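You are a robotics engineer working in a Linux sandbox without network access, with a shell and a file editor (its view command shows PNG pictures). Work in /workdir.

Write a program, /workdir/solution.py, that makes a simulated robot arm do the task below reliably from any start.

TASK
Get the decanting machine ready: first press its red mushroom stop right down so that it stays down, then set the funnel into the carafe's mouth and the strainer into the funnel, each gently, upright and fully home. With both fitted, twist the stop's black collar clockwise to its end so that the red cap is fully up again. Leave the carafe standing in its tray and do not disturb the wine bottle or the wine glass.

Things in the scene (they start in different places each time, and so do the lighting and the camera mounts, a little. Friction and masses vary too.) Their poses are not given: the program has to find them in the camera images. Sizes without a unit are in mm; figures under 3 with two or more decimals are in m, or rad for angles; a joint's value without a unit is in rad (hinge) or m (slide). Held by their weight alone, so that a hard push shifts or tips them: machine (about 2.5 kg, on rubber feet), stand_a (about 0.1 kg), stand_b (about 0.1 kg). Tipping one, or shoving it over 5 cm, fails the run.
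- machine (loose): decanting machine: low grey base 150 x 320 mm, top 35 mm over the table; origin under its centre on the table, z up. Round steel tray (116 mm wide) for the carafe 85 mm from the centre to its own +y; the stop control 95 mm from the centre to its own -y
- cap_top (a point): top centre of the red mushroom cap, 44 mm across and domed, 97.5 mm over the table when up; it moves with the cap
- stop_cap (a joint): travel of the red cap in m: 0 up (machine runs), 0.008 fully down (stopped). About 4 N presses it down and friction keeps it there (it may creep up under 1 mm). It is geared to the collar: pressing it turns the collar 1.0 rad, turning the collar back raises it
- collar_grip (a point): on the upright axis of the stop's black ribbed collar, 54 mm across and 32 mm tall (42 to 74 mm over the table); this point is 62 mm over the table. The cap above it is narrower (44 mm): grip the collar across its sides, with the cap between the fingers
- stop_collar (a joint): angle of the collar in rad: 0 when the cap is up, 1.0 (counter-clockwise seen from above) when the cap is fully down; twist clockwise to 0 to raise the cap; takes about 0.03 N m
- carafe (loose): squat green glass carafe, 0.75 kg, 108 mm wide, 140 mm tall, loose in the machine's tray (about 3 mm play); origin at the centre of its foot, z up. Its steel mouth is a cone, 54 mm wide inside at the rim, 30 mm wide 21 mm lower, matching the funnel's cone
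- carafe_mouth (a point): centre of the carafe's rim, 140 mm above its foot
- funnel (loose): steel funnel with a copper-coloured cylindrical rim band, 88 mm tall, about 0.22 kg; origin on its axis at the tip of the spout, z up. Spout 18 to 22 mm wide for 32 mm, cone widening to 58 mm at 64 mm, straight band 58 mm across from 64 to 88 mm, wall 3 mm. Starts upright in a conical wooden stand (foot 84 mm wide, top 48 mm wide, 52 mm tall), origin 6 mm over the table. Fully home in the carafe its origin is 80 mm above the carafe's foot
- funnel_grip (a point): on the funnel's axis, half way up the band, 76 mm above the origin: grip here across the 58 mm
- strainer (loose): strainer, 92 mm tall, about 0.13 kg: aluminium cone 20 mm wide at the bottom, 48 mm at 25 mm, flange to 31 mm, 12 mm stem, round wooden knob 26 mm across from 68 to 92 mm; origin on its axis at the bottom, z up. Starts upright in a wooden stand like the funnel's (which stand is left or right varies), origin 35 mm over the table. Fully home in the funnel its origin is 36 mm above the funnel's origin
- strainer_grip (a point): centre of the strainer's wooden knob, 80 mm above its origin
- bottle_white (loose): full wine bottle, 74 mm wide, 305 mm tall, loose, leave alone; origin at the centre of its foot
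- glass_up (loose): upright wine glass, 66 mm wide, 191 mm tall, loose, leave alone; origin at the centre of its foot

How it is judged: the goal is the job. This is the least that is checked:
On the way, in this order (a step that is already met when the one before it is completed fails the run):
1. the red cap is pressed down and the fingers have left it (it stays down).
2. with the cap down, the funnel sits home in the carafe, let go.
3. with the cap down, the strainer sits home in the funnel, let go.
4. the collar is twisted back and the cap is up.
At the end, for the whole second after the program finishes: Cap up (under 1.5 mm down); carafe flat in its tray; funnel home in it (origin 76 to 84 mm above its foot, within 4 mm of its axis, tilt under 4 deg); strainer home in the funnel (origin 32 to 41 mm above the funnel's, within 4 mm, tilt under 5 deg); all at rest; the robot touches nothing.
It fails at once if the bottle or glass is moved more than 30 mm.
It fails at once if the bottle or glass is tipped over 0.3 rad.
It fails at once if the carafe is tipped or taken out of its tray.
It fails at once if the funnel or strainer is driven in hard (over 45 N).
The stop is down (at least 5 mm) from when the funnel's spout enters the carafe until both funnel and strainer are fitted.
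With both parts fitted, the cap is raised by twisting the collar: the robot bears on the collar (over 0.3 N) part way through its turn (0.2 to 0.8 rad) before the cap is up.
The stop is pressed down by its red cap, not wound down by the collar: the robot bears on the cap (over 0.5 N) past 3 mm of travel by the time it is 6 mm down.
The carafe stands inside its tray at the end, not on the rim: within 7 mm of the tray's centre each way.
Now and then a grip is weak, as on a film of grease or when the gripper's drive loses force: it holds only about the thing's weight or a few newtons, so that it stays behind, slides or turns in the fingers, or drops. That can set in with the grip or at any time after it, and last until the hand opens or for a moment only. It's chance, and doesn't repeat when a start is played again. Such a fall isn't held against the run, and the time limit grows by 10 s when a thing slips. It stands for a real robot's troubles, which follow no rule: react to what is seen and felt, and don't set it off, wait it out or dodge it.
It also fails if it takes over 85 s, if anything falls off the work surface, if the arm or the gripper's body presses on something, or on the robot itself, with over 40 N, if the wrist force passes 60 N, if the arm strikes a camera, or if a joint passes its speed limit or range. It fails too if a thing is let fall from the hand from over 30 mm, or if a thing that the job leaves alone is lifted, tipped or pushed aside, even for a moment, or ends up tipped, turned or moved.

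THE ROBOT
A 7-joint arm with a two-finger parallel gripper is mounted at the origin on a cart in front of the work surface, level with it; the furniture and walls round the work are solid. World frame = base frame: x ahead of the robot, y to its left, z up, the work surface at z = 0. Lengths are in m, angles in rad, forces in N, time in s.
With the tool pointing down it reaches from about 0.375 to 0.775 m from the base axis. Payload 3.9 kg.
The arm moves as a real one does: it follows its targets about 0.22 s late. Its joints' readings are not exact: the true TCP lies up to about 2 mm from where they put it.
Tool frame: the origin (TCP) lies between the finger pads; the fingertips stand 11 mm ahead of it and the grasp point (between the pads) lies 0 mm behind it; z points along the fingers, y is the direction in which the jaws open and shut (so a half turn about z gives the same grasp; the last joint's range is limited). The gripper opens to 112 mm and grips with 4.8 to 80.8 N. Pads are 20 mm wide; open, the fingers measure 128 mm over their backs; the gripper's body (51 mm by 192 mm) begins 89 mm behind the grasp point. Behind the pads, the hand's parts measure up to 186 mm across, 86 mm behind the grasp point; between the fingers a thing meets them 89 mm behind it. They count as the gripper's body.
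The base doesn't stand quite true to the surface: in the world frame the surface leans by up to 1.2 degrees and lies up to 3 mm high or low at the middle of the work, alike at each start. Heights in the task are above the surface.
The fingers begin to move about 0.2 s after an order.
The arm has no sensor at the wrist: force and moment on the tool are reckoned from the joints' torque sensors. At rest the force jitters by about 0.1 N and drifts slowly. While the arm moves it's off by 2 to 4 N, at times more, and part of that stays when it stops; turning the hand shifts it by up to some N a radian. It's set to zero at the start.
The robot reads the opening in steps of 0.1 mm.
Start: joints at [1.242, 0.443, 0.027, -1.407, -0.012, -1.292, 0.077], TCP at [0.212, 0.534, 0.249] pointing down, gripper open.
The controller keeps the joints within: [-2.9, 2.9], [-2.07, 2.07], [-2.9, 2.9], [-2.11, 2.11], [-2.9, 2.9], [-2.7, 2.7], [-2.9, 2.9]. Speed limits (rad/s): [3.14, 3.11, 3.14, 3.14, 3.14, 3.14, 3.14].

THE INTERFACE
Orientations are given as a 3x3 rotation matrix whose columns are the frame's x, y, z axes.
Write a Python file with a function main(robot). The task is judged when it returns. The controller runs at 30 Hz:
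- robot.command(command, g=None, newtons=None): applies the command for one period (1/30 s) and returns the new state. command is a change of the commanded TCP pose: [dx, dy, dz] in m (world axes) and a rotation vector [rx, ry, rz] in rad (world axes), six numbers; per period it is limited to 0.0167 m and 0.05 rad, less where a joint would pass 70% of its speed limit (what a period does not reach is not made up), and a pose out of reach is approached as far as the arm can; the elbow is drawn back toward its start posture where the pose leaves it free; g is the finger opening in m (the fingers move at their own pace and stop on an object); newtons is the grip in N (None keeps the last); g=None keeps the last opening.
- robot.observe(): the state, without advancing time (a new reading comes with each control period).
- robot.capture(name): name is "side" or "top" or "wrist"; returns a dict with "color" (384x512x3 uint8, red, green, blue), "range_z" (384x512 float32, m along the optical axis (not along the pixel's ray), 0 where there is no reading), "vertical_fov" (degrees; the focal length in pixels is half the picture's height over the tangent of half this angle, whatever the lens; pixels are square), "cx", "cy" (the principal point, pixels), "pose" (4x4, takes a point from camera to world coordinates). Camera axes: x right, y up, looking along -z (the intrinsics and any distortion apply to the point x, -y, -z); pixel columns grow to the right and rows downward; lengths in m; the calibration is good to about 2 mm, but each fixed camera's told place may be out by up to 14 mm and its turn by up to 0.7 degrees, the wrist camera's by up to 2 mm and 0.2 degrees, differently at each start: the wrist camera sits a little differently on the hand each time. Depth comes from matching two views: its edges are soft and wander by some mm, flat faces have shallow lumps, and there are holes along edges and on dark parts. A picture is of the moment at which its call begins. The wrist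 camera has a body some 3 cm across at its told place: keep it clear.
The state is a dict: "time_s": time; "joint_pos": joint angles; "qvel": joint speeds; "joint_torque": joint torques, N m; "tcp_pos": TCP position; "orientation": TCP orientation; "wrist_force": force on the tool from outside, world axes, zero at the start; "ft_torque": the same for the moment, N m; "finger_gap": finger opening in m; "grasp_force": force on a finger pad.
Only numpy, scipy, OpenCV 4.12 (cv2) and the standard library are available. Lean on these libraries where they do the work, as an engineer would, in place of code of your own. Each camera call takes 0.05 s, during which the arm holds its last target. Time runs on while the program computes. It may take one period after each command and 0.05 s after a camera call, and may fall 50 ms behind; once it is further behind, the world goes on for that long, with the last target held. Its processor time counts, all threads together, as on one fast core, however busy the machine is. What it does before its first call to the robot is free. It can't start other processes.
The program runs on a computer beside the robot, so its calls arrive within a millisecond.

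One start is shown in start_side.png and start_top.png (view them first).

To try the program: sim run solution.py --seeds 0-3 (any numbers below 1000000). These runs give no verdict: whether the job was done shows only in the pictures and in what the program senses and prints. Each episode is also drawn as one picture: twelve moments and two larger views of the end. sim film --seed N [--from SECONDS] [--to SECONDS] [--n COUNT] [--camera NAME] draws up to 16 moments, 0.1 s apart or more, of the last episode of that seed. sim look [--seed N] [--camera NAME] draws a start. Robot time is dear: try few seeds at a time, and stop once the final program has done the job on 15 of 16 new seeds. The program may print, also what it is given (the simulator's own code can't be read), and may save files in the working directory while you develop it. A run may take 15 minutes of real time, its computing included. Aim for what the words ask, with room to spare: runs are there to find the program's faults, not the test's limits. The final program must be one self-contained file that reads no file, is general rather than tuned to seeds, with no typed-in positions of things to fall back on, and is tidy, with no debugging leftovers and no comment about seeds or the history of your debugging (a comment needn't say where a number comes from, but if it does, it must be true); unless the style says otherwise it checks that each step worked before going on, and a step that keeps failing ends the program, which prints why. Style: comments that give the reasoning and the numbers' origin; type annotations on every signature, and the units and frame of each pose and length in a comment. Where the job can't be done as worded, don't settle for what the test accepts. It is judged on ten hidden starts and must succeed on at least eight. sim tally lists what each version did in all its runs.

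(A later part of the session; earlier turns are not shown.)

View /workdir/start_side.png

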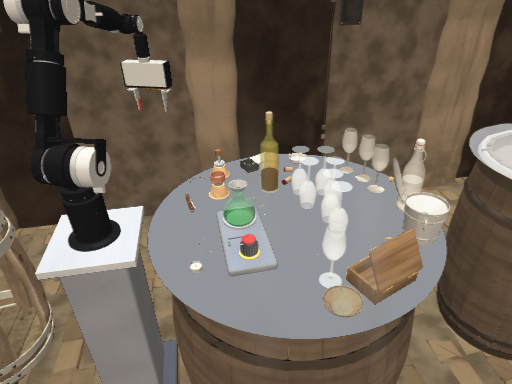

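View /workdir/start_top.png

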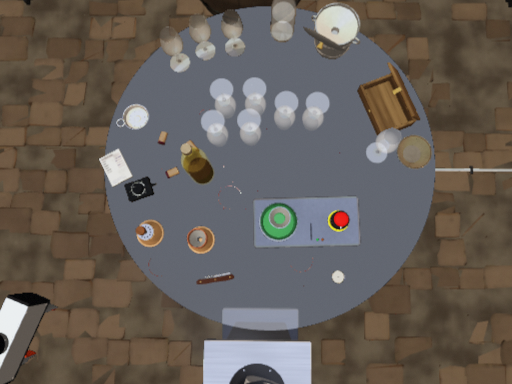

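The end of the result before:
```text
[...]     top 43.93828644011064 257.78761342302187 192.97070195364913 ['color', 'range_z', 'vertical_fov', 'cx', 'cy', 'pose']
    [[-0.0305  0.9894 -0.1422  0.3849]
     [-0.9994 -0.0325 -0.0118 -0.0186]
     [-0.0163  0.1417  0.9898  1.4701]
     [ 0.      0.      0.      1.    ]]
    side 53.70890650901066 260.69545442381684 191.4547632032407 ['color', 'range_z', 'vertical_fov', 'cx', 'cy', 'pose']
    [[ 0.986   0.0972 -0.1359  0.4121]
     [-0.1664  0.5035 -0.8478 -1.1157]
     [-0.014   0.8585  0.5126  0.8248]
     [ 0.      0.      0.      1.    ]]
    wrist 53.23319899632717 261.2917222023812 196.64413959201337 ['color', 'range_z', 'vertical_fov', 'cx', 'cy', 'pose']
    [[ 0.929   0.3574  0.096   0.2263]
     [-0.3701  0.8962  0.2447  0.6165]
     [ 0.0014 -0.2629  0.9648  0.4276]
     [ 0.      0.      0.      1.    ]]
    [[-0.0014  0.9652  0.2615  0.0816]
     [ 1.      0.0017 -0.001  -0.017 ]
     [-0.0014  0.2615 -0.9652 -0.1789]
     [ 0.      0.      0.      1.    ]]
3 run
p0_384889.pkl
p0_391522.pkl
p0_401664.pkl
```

```bash
cd /workdir; cat > u.py <<'E'
import numpy as np, cv2, pickle
def cloud(c):
    z=c['range_z'];h,w=z.shape
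    f=h/2/np.tan(np.radians(c['vertical_fov'])/2)
    u,v=np.meshgrid(np.arange(w),np.arange(h))
    P=np.stack([(u-c['cx'])/f*z,-(v-c['cy'])/f*z,-z],-1)
    W=P@c['pose'][:3,:3].T+c['pose'][:3,3]
    W[z<=0]=np.nan
    return W
def hm(W,lo,hi):
    z=W[...,2]; im=cv2.applyColorMap(np.clip(np.nan_to_num((z-lo)/(hi-lo))*255,0,255).astype(np.uint8),cv2.COLORMAP_TURBO); im[np.isnan(z)]=0; return im
E
python3 -c "
from u import *
o=pickle.load(open('d/p0_401664.pkl','rb'))
c=o['top'];W=cloud(c)
a=np.hstack([c['color'][...,::-1][120:300,100:400],hm(W,-.02,.2)[120:300,100:400]])
for n,(u,v) in dict(cap=(341,218),car=(279,218),fun=(200,239),str=(146,233),bot=(190,152),gl=(388,140),tab=(250,280),t2=(350,170)).items(): print(n,W[v,u],c['color'][v,u])
c=o['side'];W=cloud(c)
b=np.hstack([c['color'][...,::-1][110:290,130:430],hm(W,-.02,.2)[110:290,130:430]])
cv2.imwrite('m.png',cv2.resize(np.vstack([a,b]),None,fx=2.6,fy=2.6,interpolation=cv2.INTER_NEAREST))
"
```

View /workdir/m.png

```text
cap [ 0.52417079 -0.23122341  0.0766279 ] [29 26 25]
car [ 0.52479092 -0.0529447   0.0768375 ] [ 55 114  59]
fun [0.46727049 0.17898565 0.03516371] [134  92  57]
str [0.48361874 0.33150626 0.06646862] [105  96  86]
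bot [0.67014217 0.17432935 0.29161792] [115 104  68]
gl [ 0.74692431 -0.36844874  0.10339698] [159 158 160]
tab [ 0.34625984  0.03244748 -0.00490296] [112 119 131]
t2 [ 0.68089006 -0.27772288 -0.00868097] [112 118 131]
```

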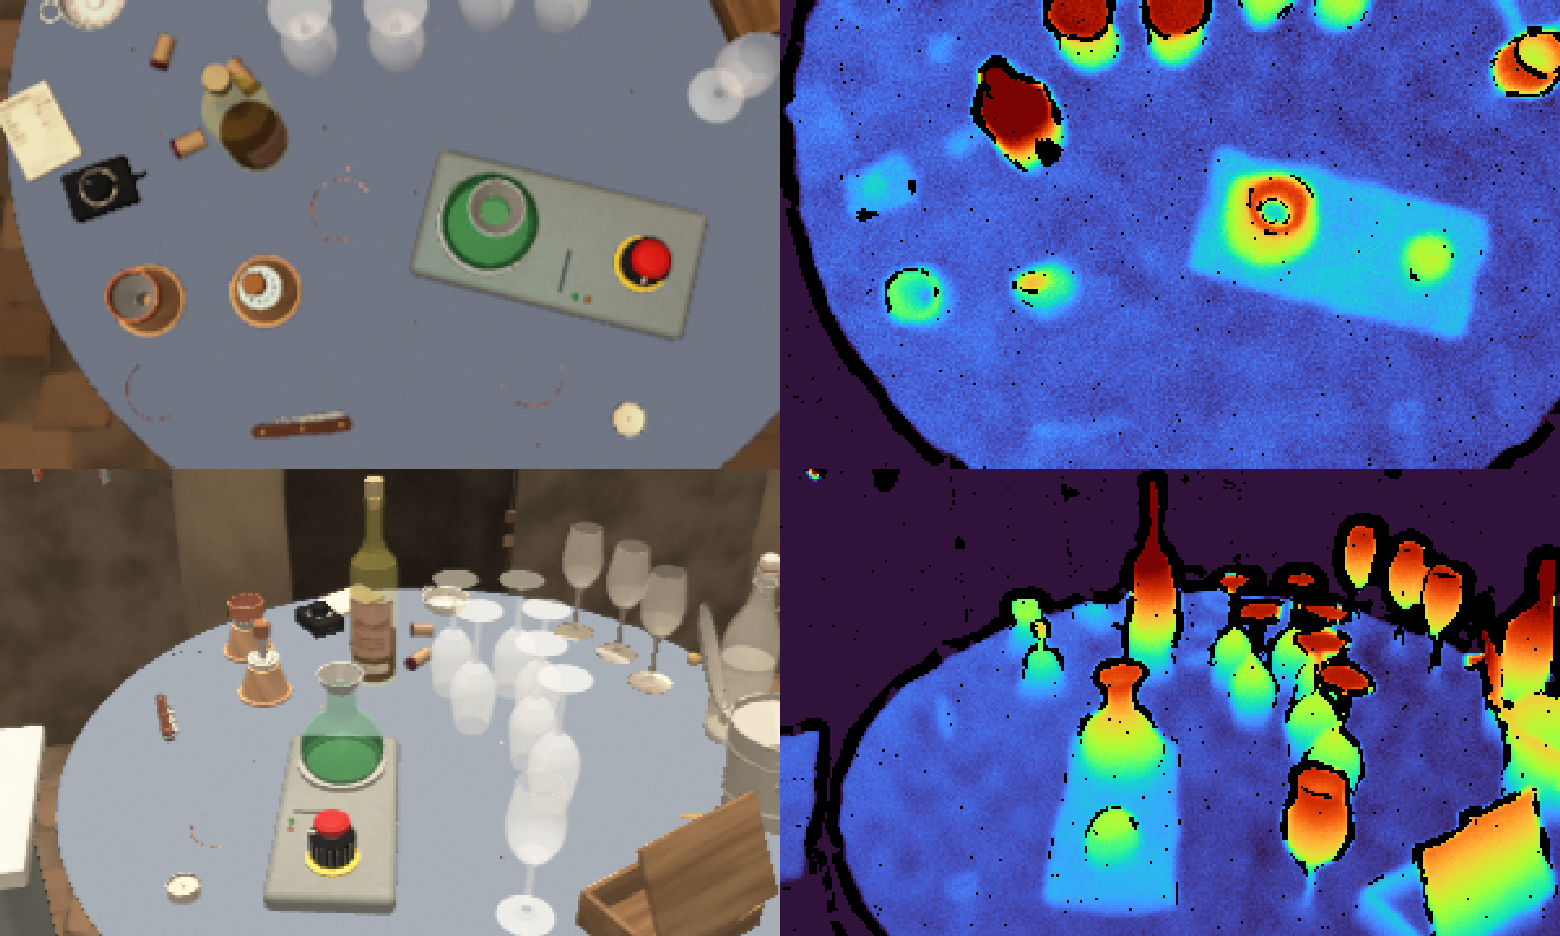

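```bash
cd /workdir; cat > probe1.py <<'E'
import numpy as np, pickle, cv2
from scipy.spatial.transform import Rotation as Rot
from scipy import ndimage as ni
def cloud(c):
    z=c['range_z'];h,w=z.shape
    f=h/2/np.tan(np.radians(c['vertical_fov'])/2)
    u,v=np.meshgrid(np.arange(w),np.arange(h))
    P=np.stack([(u-c['cx'])/f*z,-(v-c['cy'])/f*z,-z],-1)
    W=P@c['pose'][:3,:3].T+c['pose'][:3,3]
    W[z<=0]=np.nan
    return W
def down(y): return np.array([[np.cos(y),np.sin(y),0],[np.sin(y),-np.cos(y),0],[0,0,-1]])
def main(robot):
    np.set_printoptions(precision=4,suppress=True)
    s=robot.observe(); log=[]; pics=[]
    st={'p':s['tcp_pos'].copy(),'R':Rot.from_matrix(s['orientation'])}
    def cmd(d,g=None):
        s=robot.command(d,g); log.append((s,st['p'].copy())); return s
    def move(p,y,g=None):
        p=np.array(p);dp=p-st['p'];dr=(Rot.from_matrix(down(y))*st['R'].inv()).as_rotvec()
        n=int(max(np.linalg.norm(dp)/.011,np.linalg.norm(dr)/.04,8)*1.6)
        t=np.linspace(0,1,n+1);u=(1-np.cos(np.pi*t))/2
        for k in np.diff(u):
            st['p']=st['p']+dp*k; cmd(np.r_[dp*k,dr*k],g)
        st['R']=Rot.from_matrix(down(y))
        for i in range(18): s=cmd(np.zeros(6))
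        print(round(s['time_s'],2),'err',s['tcp_pos']-p,(Rot.from_matrix(s['orientation'])*st['R'].inv()).as_rotvec(),'F',s['wrist_force'],s['ft_torque'],s['joint_pos'])
    def snap(n): pics.append((n,robot.capture('wrist'),robot.observe()))
    c=robot.capture('top'); pics.append(('top',c,s)); W=cloud(c); col=c['color'].astype(int)
    x,y,z=W[...,0],W[...,1],W[...,2]
    m=(col[...,0]>120)&(col[...,1]<50)&(z>.05)&(z<.12)&(x>.3)
    cap=np.median(W[m],0)
    m=(z>.14)&(z<.19)&(np.abs(np.hypot(x-cap[0],y-cap[1])-.18)<.04)&(x<.62)&(y>cap[1]); car=W[m].mean(0)
    m=(z>.05)&(z<.14)&(x>.35)&(x<.58)&(y>car[1]+.1)&(y<.42)
    l,n=ni.label(ni.binary_closing(m,iterations=2)); sz=ni.sum(m,l,range(1,n+1)); 
    sts=[W[(l==i+1)&m].mean(0) for i in np.argsort(-sz)[:2]]; sts.sort(key=lambda p:-p[1])
    print(cap,car,sts)
    for i,p in enumerate(sts):
        a=np.arctan2(p[1],p[0])
        move([p[0],p[1],.24],a+.5); snap('st%d_hi'%i)
        move([p[0],p[1],.16],a+.5); snap('st%d_lo'%i)
        if i==0:
            move([p[0],p[1],.16],a-1); snap('st%d_lo2'%i)
    move([p[0],p[1],.26],.5)
    move([car[0],car[1],.29],0); snap('car_hi')
    move([car[0],car[1],.22],0); snap('car_lo')
    move([car[0],car[1],.22],1.5); snap('car_lo2')
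    move([cap[0],cap[1],.22],0); snap('cap_hi')
    move([cap[0],cap[1],.15],0); snap('cap_lo')
    move([cap[0],cap[1],.15],0,0.); 
    for i in range(20): cmd(np.zeros(6))
    snap('cap_closed')
    for i in range(150):
        st['p']=st['p']+[0,0,-.0005]
        s=cmd([0,0,-.0005,0,0,0])
        if i==10: f0=s['wrist_force']
        if i>10 and s['wrist_force'][2]-f0[2]>11: break
    for i in range(5): cmd(np.zeros(6))
    move([cap[0],cap[1],.15],0,0.112); 
    for i in range(20): cmd(np.zeros(6))
    snap('cap_pressed')
    pickle.dump((pics,log),open('d/p1_%d.pkl'%int(abs(c['pose'][0,3])*1e6),'wb'))
E
sim run probe1.py --seeds 0-1; ls d pics
```

```text
seed 0: ran (28.48 s)
  peaks (forces smoothed over 0.04 s; joint_speed as a share of its limit): {'wrist_N': 29.46, 'joint_speed': 0.41}
  printed:
    [ 0.5197 -0.2529  0.0917] [ 0.5726 -0.0836  0.1585] [array([0.4826, 0.318 , 0.0648]), array([0.4938, 0.1721, 0.0777])]
    2.32 err [-0.0002  0.001   0.0005] [0.0027 0.0001 0.0013] F [ 0.545   1.8523 -2.7364] [ 0.2155 -0.1747 -0.0868] [ 0.6856  0.4705 -0.0547 -1.3954  0.0282 -1.2748 -0.4553]
    3.37 err [0.0001 0.0008 0.0014] [ 0.0029 -0.0005  0.0007] F [ 1.5684  0.0079 -0.8195] [-0.0067 -0.2832 -0.0595] [ 0.6747  0.5317 -0.038  -1.5158  0.024  -1.0925 -0.4524]
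    6.02 err [0.0008 0.0015 0.0002] [-0.0006 -0.0017  0.0011] F [ 3.9692 -7.2726 -1.5257] [-1.3076 -0.6245 -0.3678] [ 0.7905  0.5786 -0.2161 -1.4728  0.1301 -1.1032  0.9662]
    8.33 err [0.0002 0.0006 0.0006] [ 0.0006 -0.0013  0.0017] F [ 2.7529  0.7743 -0.4231] [ 0.1259 -0.4745 -0.1408] [ 0.3905  0.3419  0.0261 -1.5818 -0.0093 -1.2166 -0.4187]
    9.38 err [0.0003 0.0002 0.0016] [ 0.0012 -0.0019  0.    ] F [ 0.3036 -1.179   0.1871] [-0.2005 -0.0477  0.0181] [ 0.409   0.4198  0.0002 -1.6936  0.0003 -1.026  -0.4263]
    10.5 err [-0.0003  0.0002 -0.0007] [-0.0001  0.0004  0.0003] F [ 3.1393 -1.0768 -0.9199] [-0.238  -0.5335 -0.1365] [ 0.4489  0.3443 -0.0533 -1.5329  0.0189 -1.2654 -0.1073]
    12.4 err [0.0008 0.001  0.0007] [ 0.0012 -0.002   0.0002] F [ 4.2977 -3.8383 -1.3978] [-0.7353 -0.7075 -0.2531] [-0.0043  0.4595 -0.1151 -1.2864  0.0531 -1.3967 -0.1169]
    13.45 err [0.0003 0.0003 0.0011] [ 0.     -0.0015  0.0001] F [ 3.3031 -4.7974  0.2922] [-0.8081 -0.5814 -0.2315] [-0.0268  0.49   -0.0777 -1.4209  0.0389 -1.2308 -0.1084]
    16.1 err [-0.0008 -0.0005 -0.0001] [ 0.0004  0.0015 -0.0005] F [-2.8599  1.0913 -1.5562] [0.1492 0.4067 0.007 ] [-0.1935  0.4465  0.1677 -1.477  -0.0763 -1.226  -1.5155]
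    18.75 err [ 0.0019 -0.0003  0.0007] [-0.0003 -0.0033 -0.0005] F [ 3.9902 -5.4809 -0.4493] [-0.9549 -0.661  -0.2617] [-0.2975  0.5045 -0.1361 -1.4071  0.0707 -1.2316 -0.4397]
    19.8 err [0.0003 0.0003 0.0014] [-0.0002 -0.002   0.    ] F [ 4.5736 -3.2927 -0.0473] [-0.5674 -0.7817 -0.2527] [-0.3256  0.5529 -0.0908 -1.5168  0.0549 -1.0724 -0.4292]
    20.85 err [0.0001 0.0003 0.    ] [ 0.0003 -0.0004 -0.0001] F [ 4.9954 -3.5778 -0.1103] [-0.6236 -0.8363 -0.2839] [-0.3459  0.5481 -0.0597 -1.5245  0.0359 -1.0699 -0.4141]
    26.47 err [-0.0001  0.0004 -0.0003] [ 0.0004 -0.0004 -0.0001] F [ 3.4224 -5.6545 -1.047 ] [-1.0141 -0.5365 -0.2249] [-0.3853  0.5357 -0.0005 -1.5393  0.0008 -1.0664 -0.3861]
seed 1: ran (27.53 s, 0.05 s of it while the program computed)
  peaks (forces smoothed over 0.04 s; joint_speed as a share of its limit): {'wrist_N': 29.63, 'joint_speed': 0.47}
  printed:
    [ 0.5428 -0.1898  0.0811] [ 0.5042 -0.0119  0.1529] [array([0.4302, 0.3643, 0.0753]), array([0.4769, 0.1493, 0.0571])]
    1.98 err [-0.0002  0.0007  0.0007] [ 0.0033  0.0003 -0.0011] F [0.6321 0.7358 1.4189] [ 0.1206 -0.069  -0.0167] [ 0.7993  0.4377 -0.042  -1.4445  0.0215 -1.2577 -0.4468]
    3.03 err [0.0004 0.0005 0.0015] [ 0.002  -0.001   0.0002] F [-0.5173  2.3934 -0.5406] [0.016  0.0456 0.1617] [ 0.793   0.5034 -0.0321 -1.5623  0.0185 -1.0741 -0.4468]
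    5.65 err [ 0.0004  0.0014 -0.0001] [-0.0008 -0.0012  0.0011] F [-5.8108  1.8861  1.2336] [-0.0222  0.0611 -0.1162] [ 0.9201  0.5533 -0.2222 -1.5176  0.1297 -1.0849  0.9657]
    7.77 err [-0.0004  0.0004  0.0001] [ 0.0006  0.0001 -0.0002] F [-1.7953  0.076   1.0892] [ 0.0297 -0.05    0.0616] [ 0.4145  0.3084 -0.043  -1.6348  0.0146 -1.1986 -0.4349]
    8.82 err [ 0.0011 -0.0008  0.0018] [ 0.0012 -0.0026 -0.0018] F [-1.9533  0.7813  1.1056] [ 0.0609 -0.0262  0.1291] [ 0.414   0.3864 -0.0469 -1.7492  0.0212 -1.0037 -0.4424]
    9.93 err [-0.0004  0.0001 -0.0006] [ 0.0002  0.0004 -0.0006] F [-3.0312  0.293   0.5559] [-0.0119  0.052   0.0908] [ 0.4497  0.3036 -0.0896 -1.5919  0.0286 -1.2477 -0.1443]
    11.33 err [0.0006 0.0015 0.0007] [ 0.0033 -0.0021 -0.001 ] F [-2.7129  0.8212 -0.6135] [ 0.0438  0.1246 -0.0118] [ 0.1889  0.3142 -0.1804 -1.5018  0.0605 -1.3286  0.0037]
    12.38 err [0.0002 0.0007 0.001 ] [ 0.0012 -0.0014  0.0008] F [-3.4811 -0.8909  0.6788] [-0.0432  0.0397 -0.1409] [ 0.1586  0.3542 -0.1394 -1.633   0.054  -1.1566  0.0054]
    15.03 err [-0.0014 -0.001  -0.0005] [-0.0007  0.0028 -0.0003] F [ 0.9929  2.8357 -0.6888] [ 0.0185 -0.0052 -0.0043] [-0.0105  0.3118  0.0803 -1.6813 -0.0275 -1.1524 -1.4225]
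    17.68 err [0.0017 0.0001 0.    ] [ 0.0001 -0.0019 -0.0003] F [-4.3216  1.9689  0.0989] [0.056  0.1053 0.0774] [-0.167   0.5043 -0.1566 -1.4127  0.0808 -1.2291 -0.3311]
    18.73 err [0.0003 0.0003 0.0014] [-0.0001 -0.0021  0.    ] F [-4.3697 -0.5115  0.7665] [-0.0291  0.0506 -0.1106] [-0.1991  0.5507 -0.1052 -1.5228  0.0632 -1.0693 -0.3192]
    19.78 err [0.0001 0.0003 0.0002] [ 0.0001 -0.0007 -0.0001] F [-4.4311 -1.6603  0.1248] [-0.0611  0.1334 -0.2445] [-0.2218  0.5446 -0.0705 -1.5313  0.042  -1.0665 -0.3023]
    25.47 err [-0.0001  0.0004 -0.0003] [ 0.0003 -0.0004 -0.0001] F [-3.0065  2.1483  0.2782] [0.0546 0.0576 0.1102] [-0.2663  0.531  -0.0038 -1.5478  0.0026 -1.0625 -0.2707]
seed 0 drawn, picture: /workdir/pics/film_5_0.png
seed 1 drawn, picture: /workdir/pics/film_5_1.png
2 run
d:
p0_384889.pkl
p0_391522.pkl
p0_401664.pkl
p1_391522.pkl
p1_401664.pkl

pics:
film_5_0.png
film_5_1.png
look_1.png
look_2.png
look_3.png
look_4.png
look_5.png
look_6.png
look_7.png
look_8.png
```

```bash
cd /workdir; python3 -c "
from u import *
import matplotlib
" ; python3 -c "
from u import *
pics,log=pickle.load(open('d/p1_401664.pkl','rb'))
print([p[0] for p in pics])
im=[p[1]['color'][...,::-1] for p in pics[1:]]
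dm=[hm(cloud(p[1]),-.02,.2) for p in pics[1:]]
cv2.imwrite('m.png',np.vstack([np.hstack(im[i:i+4]) for i in (0,4,8)]))
cv2.imwrite('m2.png',np.vstack([np.hstack(dm[i:i+4]) for i in (0,4,8)]))
np.set_printoptions(precision=4,suppress=True)
t0=[i for i,(s,p) in enumerate(log) if s['time_s']>20.9][0]
for s,p in log[t0:t0+170:2]: print(round(s['time_s'],2),round(p[2],4),s['tcp_pos'],s['wrist_force'].round(1),s['finger_gap'],round(s['grasp_force'],1))
"
```

View /workdir/m.png

View /workdir/m2.png

```text
['top', 'st0_hi', 'st0_lo', 'st0_lo2', 'st1_hi', 'st1_lo', 'car_hi', 'car_lo', 'car_lo2', 'cap_hi', 'cap_lo', 'cap_closed', 'cap_pressed']
20.92 0.15 [ 0.5199 -0.2525  0.1503] [ 4.7 -3.5 -0.6] 0.009174 0.0
20.98 0.15 [ 0.5199 -0.2526  0.1504] [ 4.7 -3.5 -0.5] 0.002502 0.0
21.05 0.15 [ 0.5199 -0.2526  0.1505] [ 4.7 -3.5 -0.5] 0.000556 0.0
21.12 0.15 [ 0.5199 -0.2526  0.1506] [ 4.7 -3.4 -0.5] 0.00041699999999999994 0.0
21.18 0.15 [ 0.5199 -0.2526  0.1506] [ 4.7 -3.4 -0.5] 0.00041699999999999994 0.0
21.25 0.15 [ 0.5199 -0.2526  0.1506] [ 4.7 -3.5 -0.5] 0.00041699999999999994 0.0
21.32 0.15 [ 0.5199 -0.2526  0.1506] [ 4.6 -3.3 -0.6] 0.00041699999999999994 0.0
21.38 0.15 [ 0.5199 -0.2526  0.1506] [ 4.7 -3.4 -0.4] 0.00041699999999999994 0.0
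21.45 0.15 [ 0.5199 -0.2526  0.1506] [ 4.7 -3.4 -0.4] 0.00041699999999999994 0.0
21.52 0.15 [ 0.5199 -0.2526  0.1506] [ 4.7 -3.4 -0.4] 0.00041699999999999994 0.0
21.63 0.149 [ 0.5199 -0.2526  0.1506] [ 4.7 -3.4 -0.5] 0.00041699999999999994 0.0
21.7 0.148 [ 0.52   -0.2526  0.1506] [ 4.6 -3.4 -0.4] 0.00041699999999999994 0.0
21.77 0.147 [ 0.52   -0.2526  0.1503] [ 4.9 -3.  -0.3] 0.00041699999999999994 0.0
21.83 0.146 [ 0.52   -0.2526  0.1499] [ 4.9 -2.9 -0. ] 0.00041699999999999994 0.0
21.9 0.145 [ 0.5201 -0.2526  0.1494] [ 4.9 -3.2  0.1] 0.00041699999999999994 0.0
21.97 0.144 [ 0.5202 -0.2527  0.1489] [ 4.5 -3.   0. ] 0.00041699999999999994 0.0
22.03 0.143 [ 0.5203 -0.2527  0.1484] [ 4.4 -3.   0.3] 0.00041699999999999994 0.0
22.1 0.142 [ 0.5204 -0.2527  0.1479] [ 4.4 -3.1  0.4] 0.00041699999999999994 0.0
22.17 0.141 [ 0.5205 -0.2528  0.1474] [ 4.4 -3.3  0.2] 0.00041699999999999994 0.0
22.23 0.14 [ 0.5206 -0.2528  0.1469] [ 4.1 -2.9  0.2] 0.00041699999999999994 0.0
22.3 0.139 [ 0.5206 -0.2528  0.1458] [ 4.6 -3.   0.3] 0.00041699999999999994 0.0
22.37 0.138 [ 0.5204 -0.2528  0.1442] [ 4.5 -2.5  0.3] 0.00041699999999999994 0.0
22.43 0.137 [ 0.5203 -0.2527  0.1424] [ 4.8 -2.5  0.1] 0.00041699999999999994 0.0
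22.5 0.136 [ 0.5201 -0.2526  0.1408] [ 4.8 -2.8  0.1] 0.00041699999999999994 0.0
22.57 0.135 [ 0.52   -0.2526  0.1394] [ 5.  -3.3 -0. ] 0.00041699999999999994 0.0
22.63 0.134 [ 0.52   -0.2526  0.1381] [ 4.7 -3.4 -0.4] 0.00041699999999999994 0.0
22.7 0.133 [ 0.52   -0.2526  0.137 ] [ 4.9 -3.6 -0.9] 0.00041699999999999994 0.0
22.77 0.132 [ 0.52   -0.2526  0.1359] [ 4.9 -3.3 -0.5] 0.00041699999999999994 0.0
22.83 0.131 [ 0.5199 -0.2526  0.1349] [ 4.9 -2.8 -0.5] 0.00041699999999999994 0.0
22.9 0.13 [ 0.5199 -0.2526  0.1339] [ 5.  -2.6 -0.3] 0.00041699999999999994 0.0
22.97 0.129 [ 0.5199 -0.2526  0.1328] [ 4.9 -3.6 -0.2] 0.00041699999999999994 0.0
23.03 0.128 [ 0.5199 -0.2526  0.1318] [ 4.7 -4.1  0. ] 0.00041699999999999994 0.0
23.1 0.127 [ 0.5199 -0.2526  0.1308] [ 4.8 -4.4  0.2] 0.00041699999999999994 0.0
23.17 0.126 [ 0.5199 -0.2526  0.1298] [ 4.8 -4.1 -0.5] 0.00041699999999999994 0.0
23.23 0.125 [ 0.5199 -0.2526  0.1288] [ 4.2 -3.7  0. ] 0.00041699999999999994 0.0
23.3 0.124 [ 0.5199 -0.2526  0.1278] [ 4.2 -3.6 -0.1] 0.00041699999999999994 0.0
23.37 0.123 [ 0.5199 -0.2526  0.1268] [ 4.2 -3.7 -0.2] 0.00041699999999999994 0.0
23.43 0.122 [ 0.5199 -0.2526  0.1258] [ 4.  -3.6 -0.1] 0.00041699999999999994 0.0
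23.5 0.121 [ 0.5199 -0.2526  0.1248] [ 4.  -3.5 -0.1] 0.00041699999999999994 0.0
23.57 0.12 [ 0.5199 -0.2526  0.1238] [ 4.4 -4.  -0.2] 0.00041699999999999994 0.0
23.63 0.119 [ 0.5199 -0.2526  0.1228] [ 4.1 -4.6 -0.4] 0.00041699999999999994 0.0
23.7 0.118 [ 0.5199 -0.2526  0.1218] [ 3.7 -4.7  0.2] 0.00041699999999999994 0.0
23.77 0.117 [ 0.5199 -0.2526  0.1208] [ 3.8 -4.9 -0.3] 0.00041699999999999994 0.0
23.83 0.116 [ 0.5199 -0.2526  0.1198] [ 4.2 -4.8 -0.6] 0.00041699999999999994 0.0
23.9 0.115 [ 0.5199 -0.2526  0.1188] [ 3.9 -4.8 -0.8] 0.00041699999999999994 0.0
23.97 0.114 [ 0.5199 -0.2526  0.1178] [ 3.5 -4.4 -1.4] 0.00041699999999999994 0.0
24.03 0.113 [ 0.5199 -0.2526  0.1168] [ 4.3 -4.6 -1.4] 0.00041699999999999994 0.0
24.1 0.112 [ 0.5199 -0.2526  0.1158] [ 4.6 -4.8 -1.7] 0.00041699999999999994 0.0
24.17 0.111 [ 0.5199 -0.2526  0.1148] [ 4.6 -4.8 -1.4] 0.00041699999999999994 0.0
24.23 0.11 [ 0.5199 -0.2526  0.1138] [ 5.1 -5.  -1.3] 0.00041699999999999994 0.0
24.3 0.109 [ 0.5199 -0.2526  0.1128] [ 4.9 -5.3 -1.3] 0.00041699999999999994 0.0
24.37 0.108 [ 0.5199 -0.2526  0.1118] [ 5.4 -5.7 -0.7] 0.00041699999999999994 0.0
24.43 0.107 [ 0.5199 -0.2526  0.1108] [ 4.9 -5.9 -0.3] 0.00041699999999999994 0.0
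24.5 0.106 [ 0.5199 -0.2526  0.1098] [ 4.1 -5.4 -0.8] 0.00041699999999999994 0.0
24.57 0.105 [ 0.5199 -0.2526  0.1088] [ 4.4 -4.5 -0.3] 0.00041699999999999994 0.0
24.63 0.104 [ 0.5199 -0.2526  0.1078] [ 4.2 -4.4 -0.3] 0.00041699999999999994 0.0
24.7 0.103 [ 0.5199 -0.2526  0.1068] [ 3.5 -4.2 -0.3] 0.00041699999999999994 0.0
24.77 0.102 [ 0.5199 -0.2526  0.106 ] [ 2.7 -3.5  3.3] 0.00041699999999999994 1.8
24.83 0.101 [ 0.52   -0.2526  0.1052] [ 2.6 -3.4  3.7] 0.00041699999999999994 1.9
24.9 0.1 [ 0.52   -0.2526  0.1042] [ 2.1 -3.5  3.8] 0.00041699999999999994 1.9
24.97 0.099 [ 0.52   -0.2526  0.1032] [ 2.4 -3.5  3.8] 0.00041699999999999994 2.0
25.03 0.098 [ 0.52   -0.2526  0.1021] [ 2.8 -3.8  3.5] 0.00041699999999999994 2.0
25.1 0.097 [ 0.52   -0.2525  0.101 ] [ 2.6 -3.6  3.4] 0.00041699999999999994 2.0
25.17 0.096 [ 0.52   -0.2525  0.0999] [ 2.9 -3.4  3.2] 0.00041699999999999994 2.0
25.23 0.095 [ 0.52   -0.2525  0.0989] [ 2.6 -3.6  3. ] 0.00041699999999999994 2.0
25.3 0.094 [ 0.52   -0.2526  0.098 ] [ 1.6 -2.1 12.4] 0.00041699999999999994 6.6
25.37 0.094 [ 0.52   -0.2526  0.0979] [ 0.2 -0.8 17.5] 0.00041699999999999994 9.0
25.43 0.094 [ 0.52   -0.2526  0.0979] [-0.8  0.1 21.4] 0.00041699999999999994 10.8
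25.5 0.095 [ 0.52   -0.2526  0.0978] [-1.3  0.8 26.3] 0.00041699999999999994 13.2
25.57 0.1022 [ 0.52   -0.2526  0.0978] [-1.6  0.8 27.4] 0.00041699999999999994 13.7
25.63 0.1148 [ 0.52   -0.2526  0.0977] [-1.9  1.  27.9] 0.00041699999999999994 13.9
25.7 0.1292 [ 0.5199 -0.2521  0.0979] [ 5.2  3.8 16.5] 0.0018069999999999998 8.1
25.77 0.1418 [ 0.5179 -0.2509  0.1002] [ 3.2 -3.6 -1.5] 0.008201 0.0
25.83 0.149 [ 0.5164 -0.2507  0.108 ] [ 2.9 -4.  -1.5] 0.015985 0.0
25.9 0.15 [ 0.517  -0.2514  0.1189] [ 3.4 -4.7 -1.6] 0.024186 0.0
25.97 0.15 [ 0.5177 -0.2518  0.1289] [ 4.3 -5.5  0.8] 0.032526 0.0
26.03 0.15 [ 0.5183 -0.252   0.1368] [ 4.3 -3.7  1.9] 0.040866 0.0
26.1 0.15 [ 0.5189 -0.2522  0.142 ] [ 4.5 -4.3  1.4] 0.049206 0.0
26.17 0.15 [ 0.5192 -0.2523  0.1452] [ 4.3 -4.9  0.1] 0.05754599999999999 0.0
26.23 0.15 [ 0.5193 -0.2523  0.1471] [ 3.8 -5.1 -0.5] 0.065886 0.0
26.3 0.15 [ 0.5194 -0.2524  0.1483] [ 3.8 -5.1 -1.3] 0.074226 0.0
26.37 0.15 [ 0.5195 -0.2524  0.149 ] [ 3.5 -5.4 -1.1] 0.082566 0.0
26.43 0.15 [ 0.5196 -0.2524  0.1495] [ 3.2 -5.6 -1. ] 0.090906 0.0
26.5 0.15 [ 0.5197 -0.2525  0.1499] [ 3.  -5.6 -0.9] 0.09924599999999999 0.0
26.57 0.15 [ 0.5198 -0.2525  0.1501] [ 3.1 -5.6 -1. ] 0.10730799999999999 0.0
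Traceback (most recent call last):
  File "<string>", line 3, in <module>
    import matplotlib
ModuleNotFoundError: No module named 'matplotlib'
```

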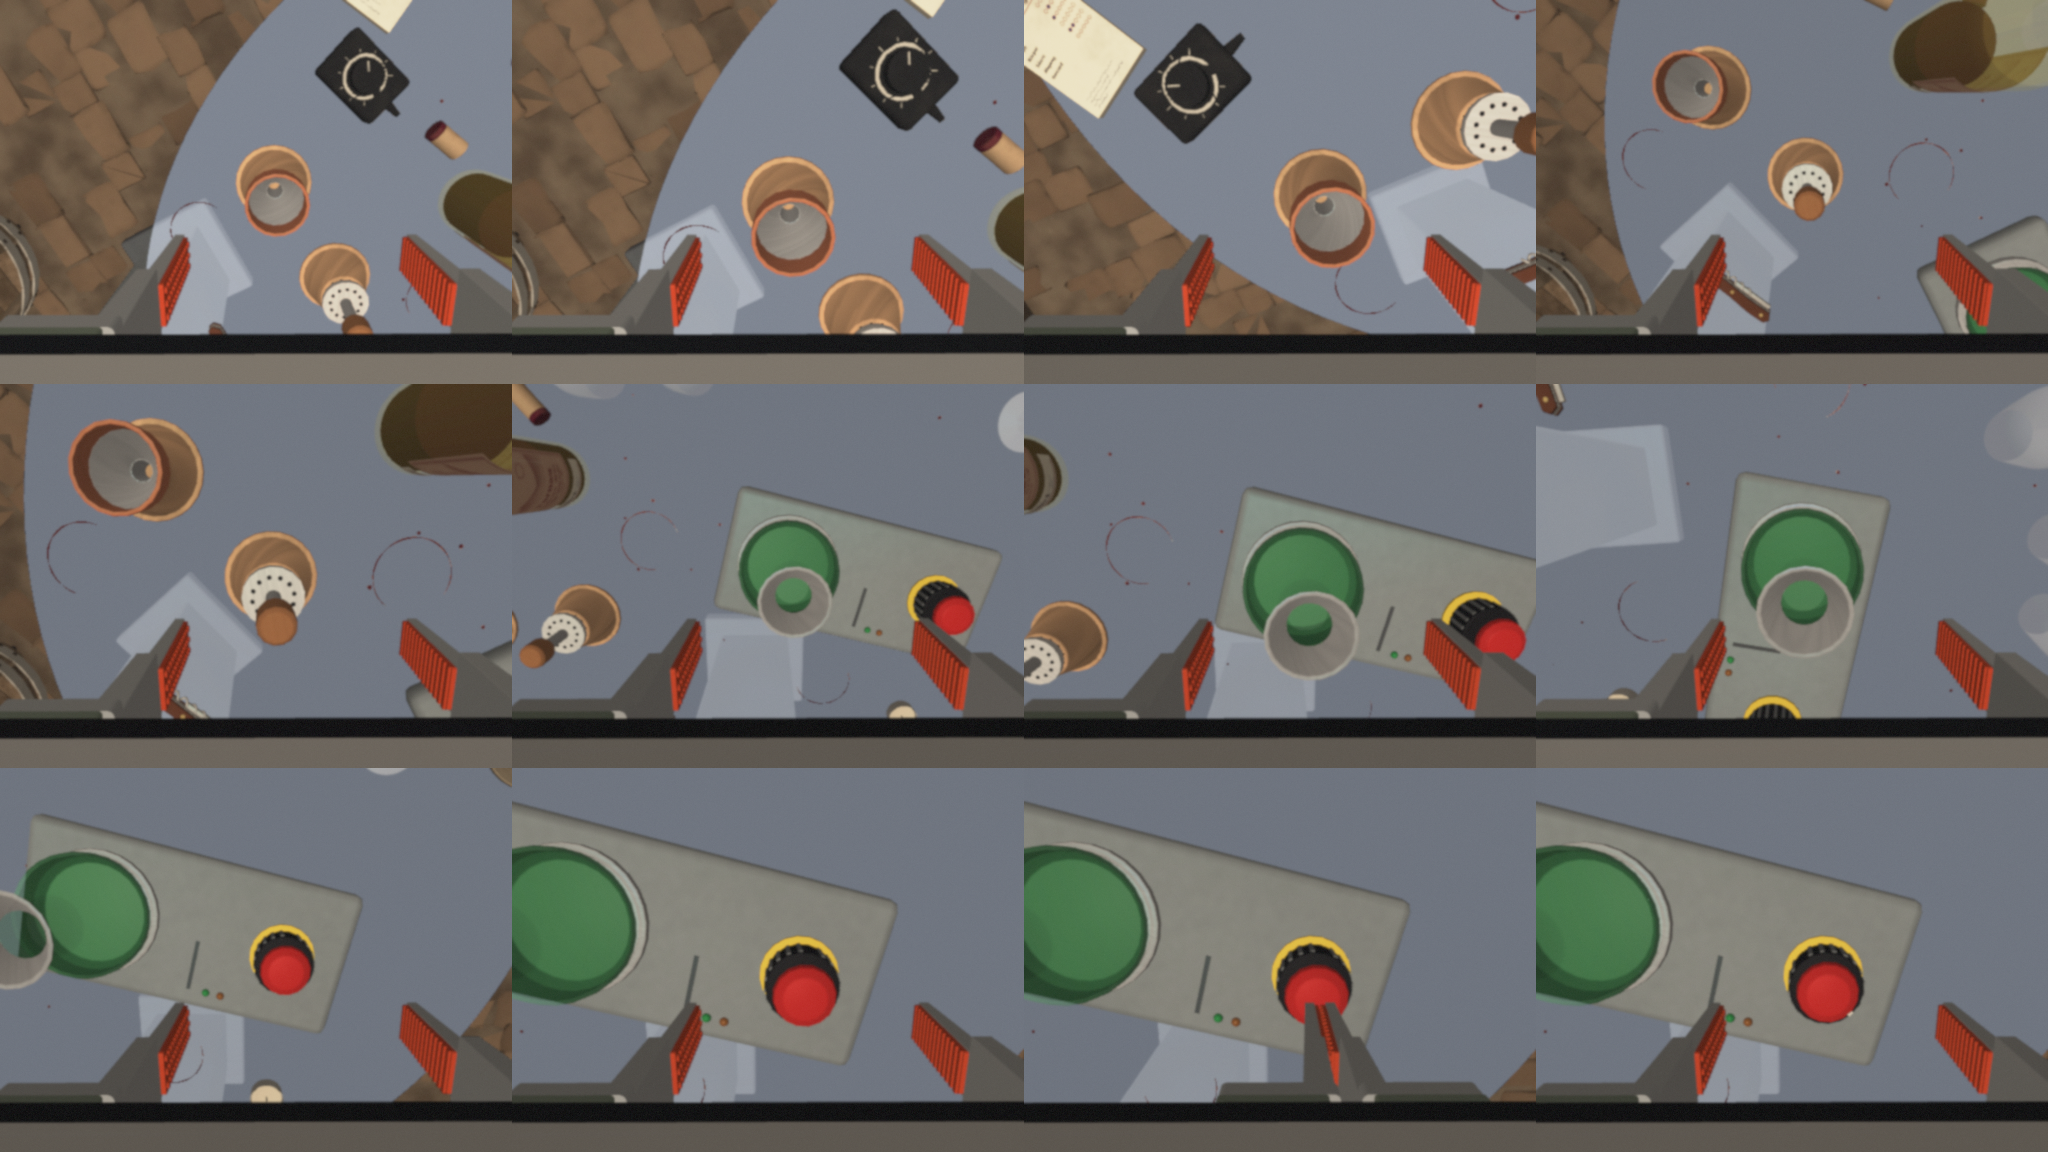

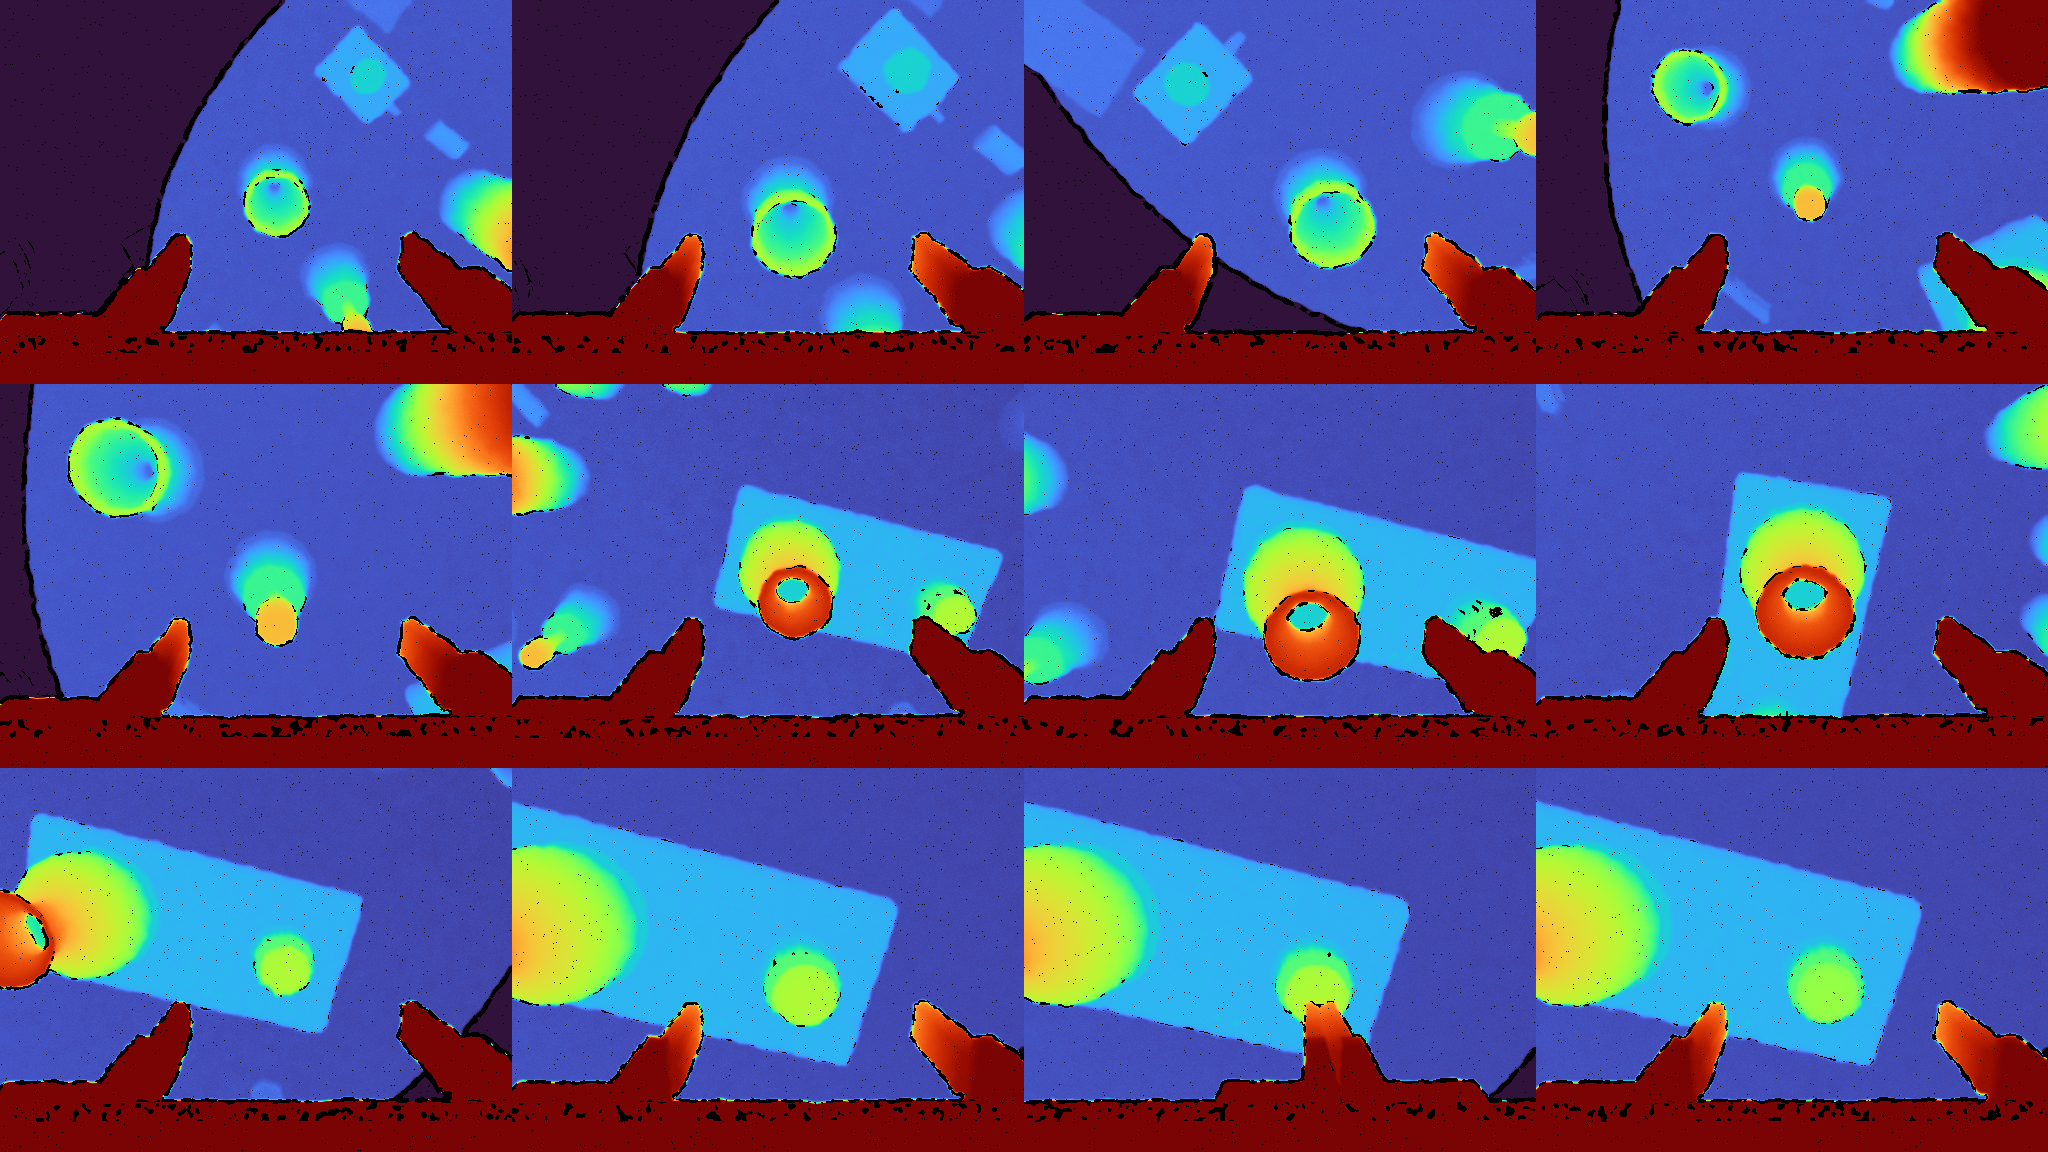

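```bash
cd /workdir; cat > a1.py <<'E'
from u import *
from scipy.optimize import least_squares
np.set_printoptions(precision=4,suppress=True)
def plane(W):
    P=W.reshape(-1,3);P=P[np.abs(P[:,2])<.02]
    A=np.c_[P[:,:2],np.ones(len(P))];m=np.ones(len(P),bool)
    for t in (.008,.004,.002,.002):
        k=np.linalg.lstsq(A[m],P[m,2],rcond=None)[0]; r=P[:,2]-A@k; m=np.abs(r)<t
    return k,r[m].std()
def segd(r,h,prof):
    a=prof[:-1];b=prof[1:];d=b-a;q=np.stack([r,h],1)[:,None]-a
    t=np.clip((q*d).sum(2)/(d*d).sum(1),0,1);e=q-t[...,None]*d
    return np.sqrt((e*e).sum(2).min(1))
PF=dict(fun=np.array([[8,38],[26,70],[26,94],[29,94],[29,70],[11,38]])/1e3,str=np.array([[0,127],[13,127],[13,103],[6,103],[6,66],[24,66],[24,60]])/1e3,
 car=np.array([[15,154],[27,175],[30,175],[18,154]])/1e3,cap=np.array([[0,97.5],[12,96],[22,91],[22,74],[27,74],[27,42]])/1e3)
tiles=[]
for f in ('d/p1_401664.pkl','d/p1_391522.pkl'):
  pics,log=pickle.load(open(f,'rb'))
  for n,c,s in pics:
    W=cloud(c);k,sd=plane(W)
    if n=='top': print(n,k,sd,k@[.5,0,1]);continue
    t=s['tcp_pos'];P=W.reshape(-1,3);P=P[(np.hypot(P[:,0]-t[0],P[:,1]-t[1])<.065)&(P[:,2]<t[2]-.015)]
    P=P.copy();z0=k@[t[0],t[1],1];P[:,2]-=z0
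    kind=n[:3] if n[0]=='c' else ('str' if (P[:,2]>.11).sum()>50 else 'fun')
    pf=PF[kind];Q=P[P[:,2]>max(pf[:,1].min(),.055)]
    x0=Q[Q[:,2]>pf[:,1].max()-.015].mean(0)
    r=least_squares(lambda x:segd(np.hypot(Q[:,0]-x[0],Q[:,1]-x[1]),Q[:,2]-x[2],pf),[x0[0],x0[1],0],loss='cauchy',f_scale=.001)
    print(n,kind,k,round(sd,5),round(z0,4),r.x,np.median(r.fun).round(5))
    im=np.full((800,260,3),255,np.uint8)
    for g in range(0,200,10): im[799-g*4]=220
    for g in range(0,65,10): im[:,g*4]=220
    rr=np.hypot(P[:,0]-r.x[0],P[:,1]-r.x[1])
    im[np.clip(799-(P[:,2]*4000).astype(int),0,799),np.clip((rr*4000).astype(int),0,259)]=0
    cv2.polylines(im,[np.c_[pf[:,0]*4000,799-pf[:,1]*4000].astype(np.int32)],False,(0,0,255))
    cv2.putText(im,n,(5,20),0,.6,(0,0,0))
    if '401' in f and n in('st0_hi','st0_lo','st1_lo','car_lo','cap_lo','cap_pressed'):tiles.append(im)
cv2.imwrite('m.png',np.hstack(tiles))
E
python3 a1.py
```

View /workdir/m.png

```text
top [-0.0044  0.0086  0.0035] 0.0011344373541030653 0.0012843144057608016
st0_hi str [-0.0027  0.0041  0.0015] 0.00081 0.0015 [0.4724 0.307  0.0091] 0.00768
st0_lo fun [-0.0027  0.0043  0.0015] 0.00075 0.0016 [ 0.4733  0.3082 -0.    ] 0.00051
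st0_lo2 fun [-0.0011  0.0064  0.0001] 0.00075 0.0016 [ 0.4714  0.3086 -0.0004] 0.00055
st1_hi str [-0.0032  0.0051  0.0011] 0.00081 0.0004 [ 0.4838  0.1724 -0.0015] 0.00065
st1_lo str [-0.0033  0.005   0.0012] 0.00074 0.0005 [ 0.4846  0.1727 -0.0016] 0.00054
car_hi car [-0.0039  0.0061  0.0012] 0.00085 -0.0015 [ 0.5578 -0.0827  0.0039] 0.00059
car_lo car [-0.0039  0.006   0.0012] 0.0008 -0.0015 [ 0.5601 -0.0832  0.0054] 0.00066
car_lo2 car [-0.0043  0.0039  0.0012] 0.00079 -0.0016 [ 0.561  -0.0803  0.0057] 0.00066
cap_hi cap [-0.0046  0.0065  0.0014] 0.0008 -0.0026 [ 0.5132 -0.2567  0.0006] 0.00066
cap_lo cap [-0.0045  0.0066  0.0014] 0.00074 -0.0026 [ 0.5128 -0.2567  0.0009] 0.0006
cap_closed cap [-0.0044  0.0066  0.0013] 0.00074 -0.0026 [ 0.513  -0.2567  0.0009] 0.00069
cap_pressed cap [-0.0048  0.0065  0.0015] 0.00075 -0.0026 [ 0.5139 -0.2564 -0.007 ] 0.00071
top [-0.0035  0.0145 -0.0055] 0.0011394440552459106 -0.007292665881760564
st0_hi str [-0.0004  0.0041  0.0014] 0.00081 0.0027 [ 0.4404  0.3464 -0.0018] 0.00065
st0_lo str [-0.0005  0.0039  0.0013] 0.00074 0.0025 [ 0.4396  0.3467 -0.0016] 0.00055
st0_lo2 str [-0.0019  0.0046  0.0017] 0.00075 0.0026 [ 0.4402  0.3474 -0.0017] 0.00056
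st1_hi str [-0.0022  0.0035  0.0015] 0.00081 0.001 [0.4835 0.1279 0.0179] 0.00698
st1_lo str [-0.002   0.0038  0.0013] 0.00074 0.0009 [0.4832 0.1278 0.0162] 0.00808
car_hi car [-0.0036  0.0041  0.0018] 0.00084 -0.0001 [ 0.5119 -0.0331  0.003 ] 0.0006
car_lo car [-0.0036  0.0041  0.0016] 0.0008 -0.0002 [ 0.5134 -0.0321  0.0049] 0.00064
car_lo2 car [-0.0021  0.0038  0.0008] 0.00079 -0.0003 [ 0.5112 -0.0316  0.0047] 0.00068
cap_hi cap [-0.0045  0.0043  0.0017] 0.0008 -0.0015 [ 0.5497 -0.2083  0.0005] 0.00063
cap_lo cap [-0.0045  0.0043  0.0016] 0.00075 -0.0017 [ 0.55   -0.208   0.0004] 0.00061
cap_closed cap [-0.0047  0.0044  0.0017] 0.00074 -0.0017 [ 0.55   -0.208   0.0005] 0.00059
cap_pressed cap [-0.0046  0.0044  0.0016] 0.00075 -0.0017 [ 0.551  -0.2078 -0.0074] 0.00077
```

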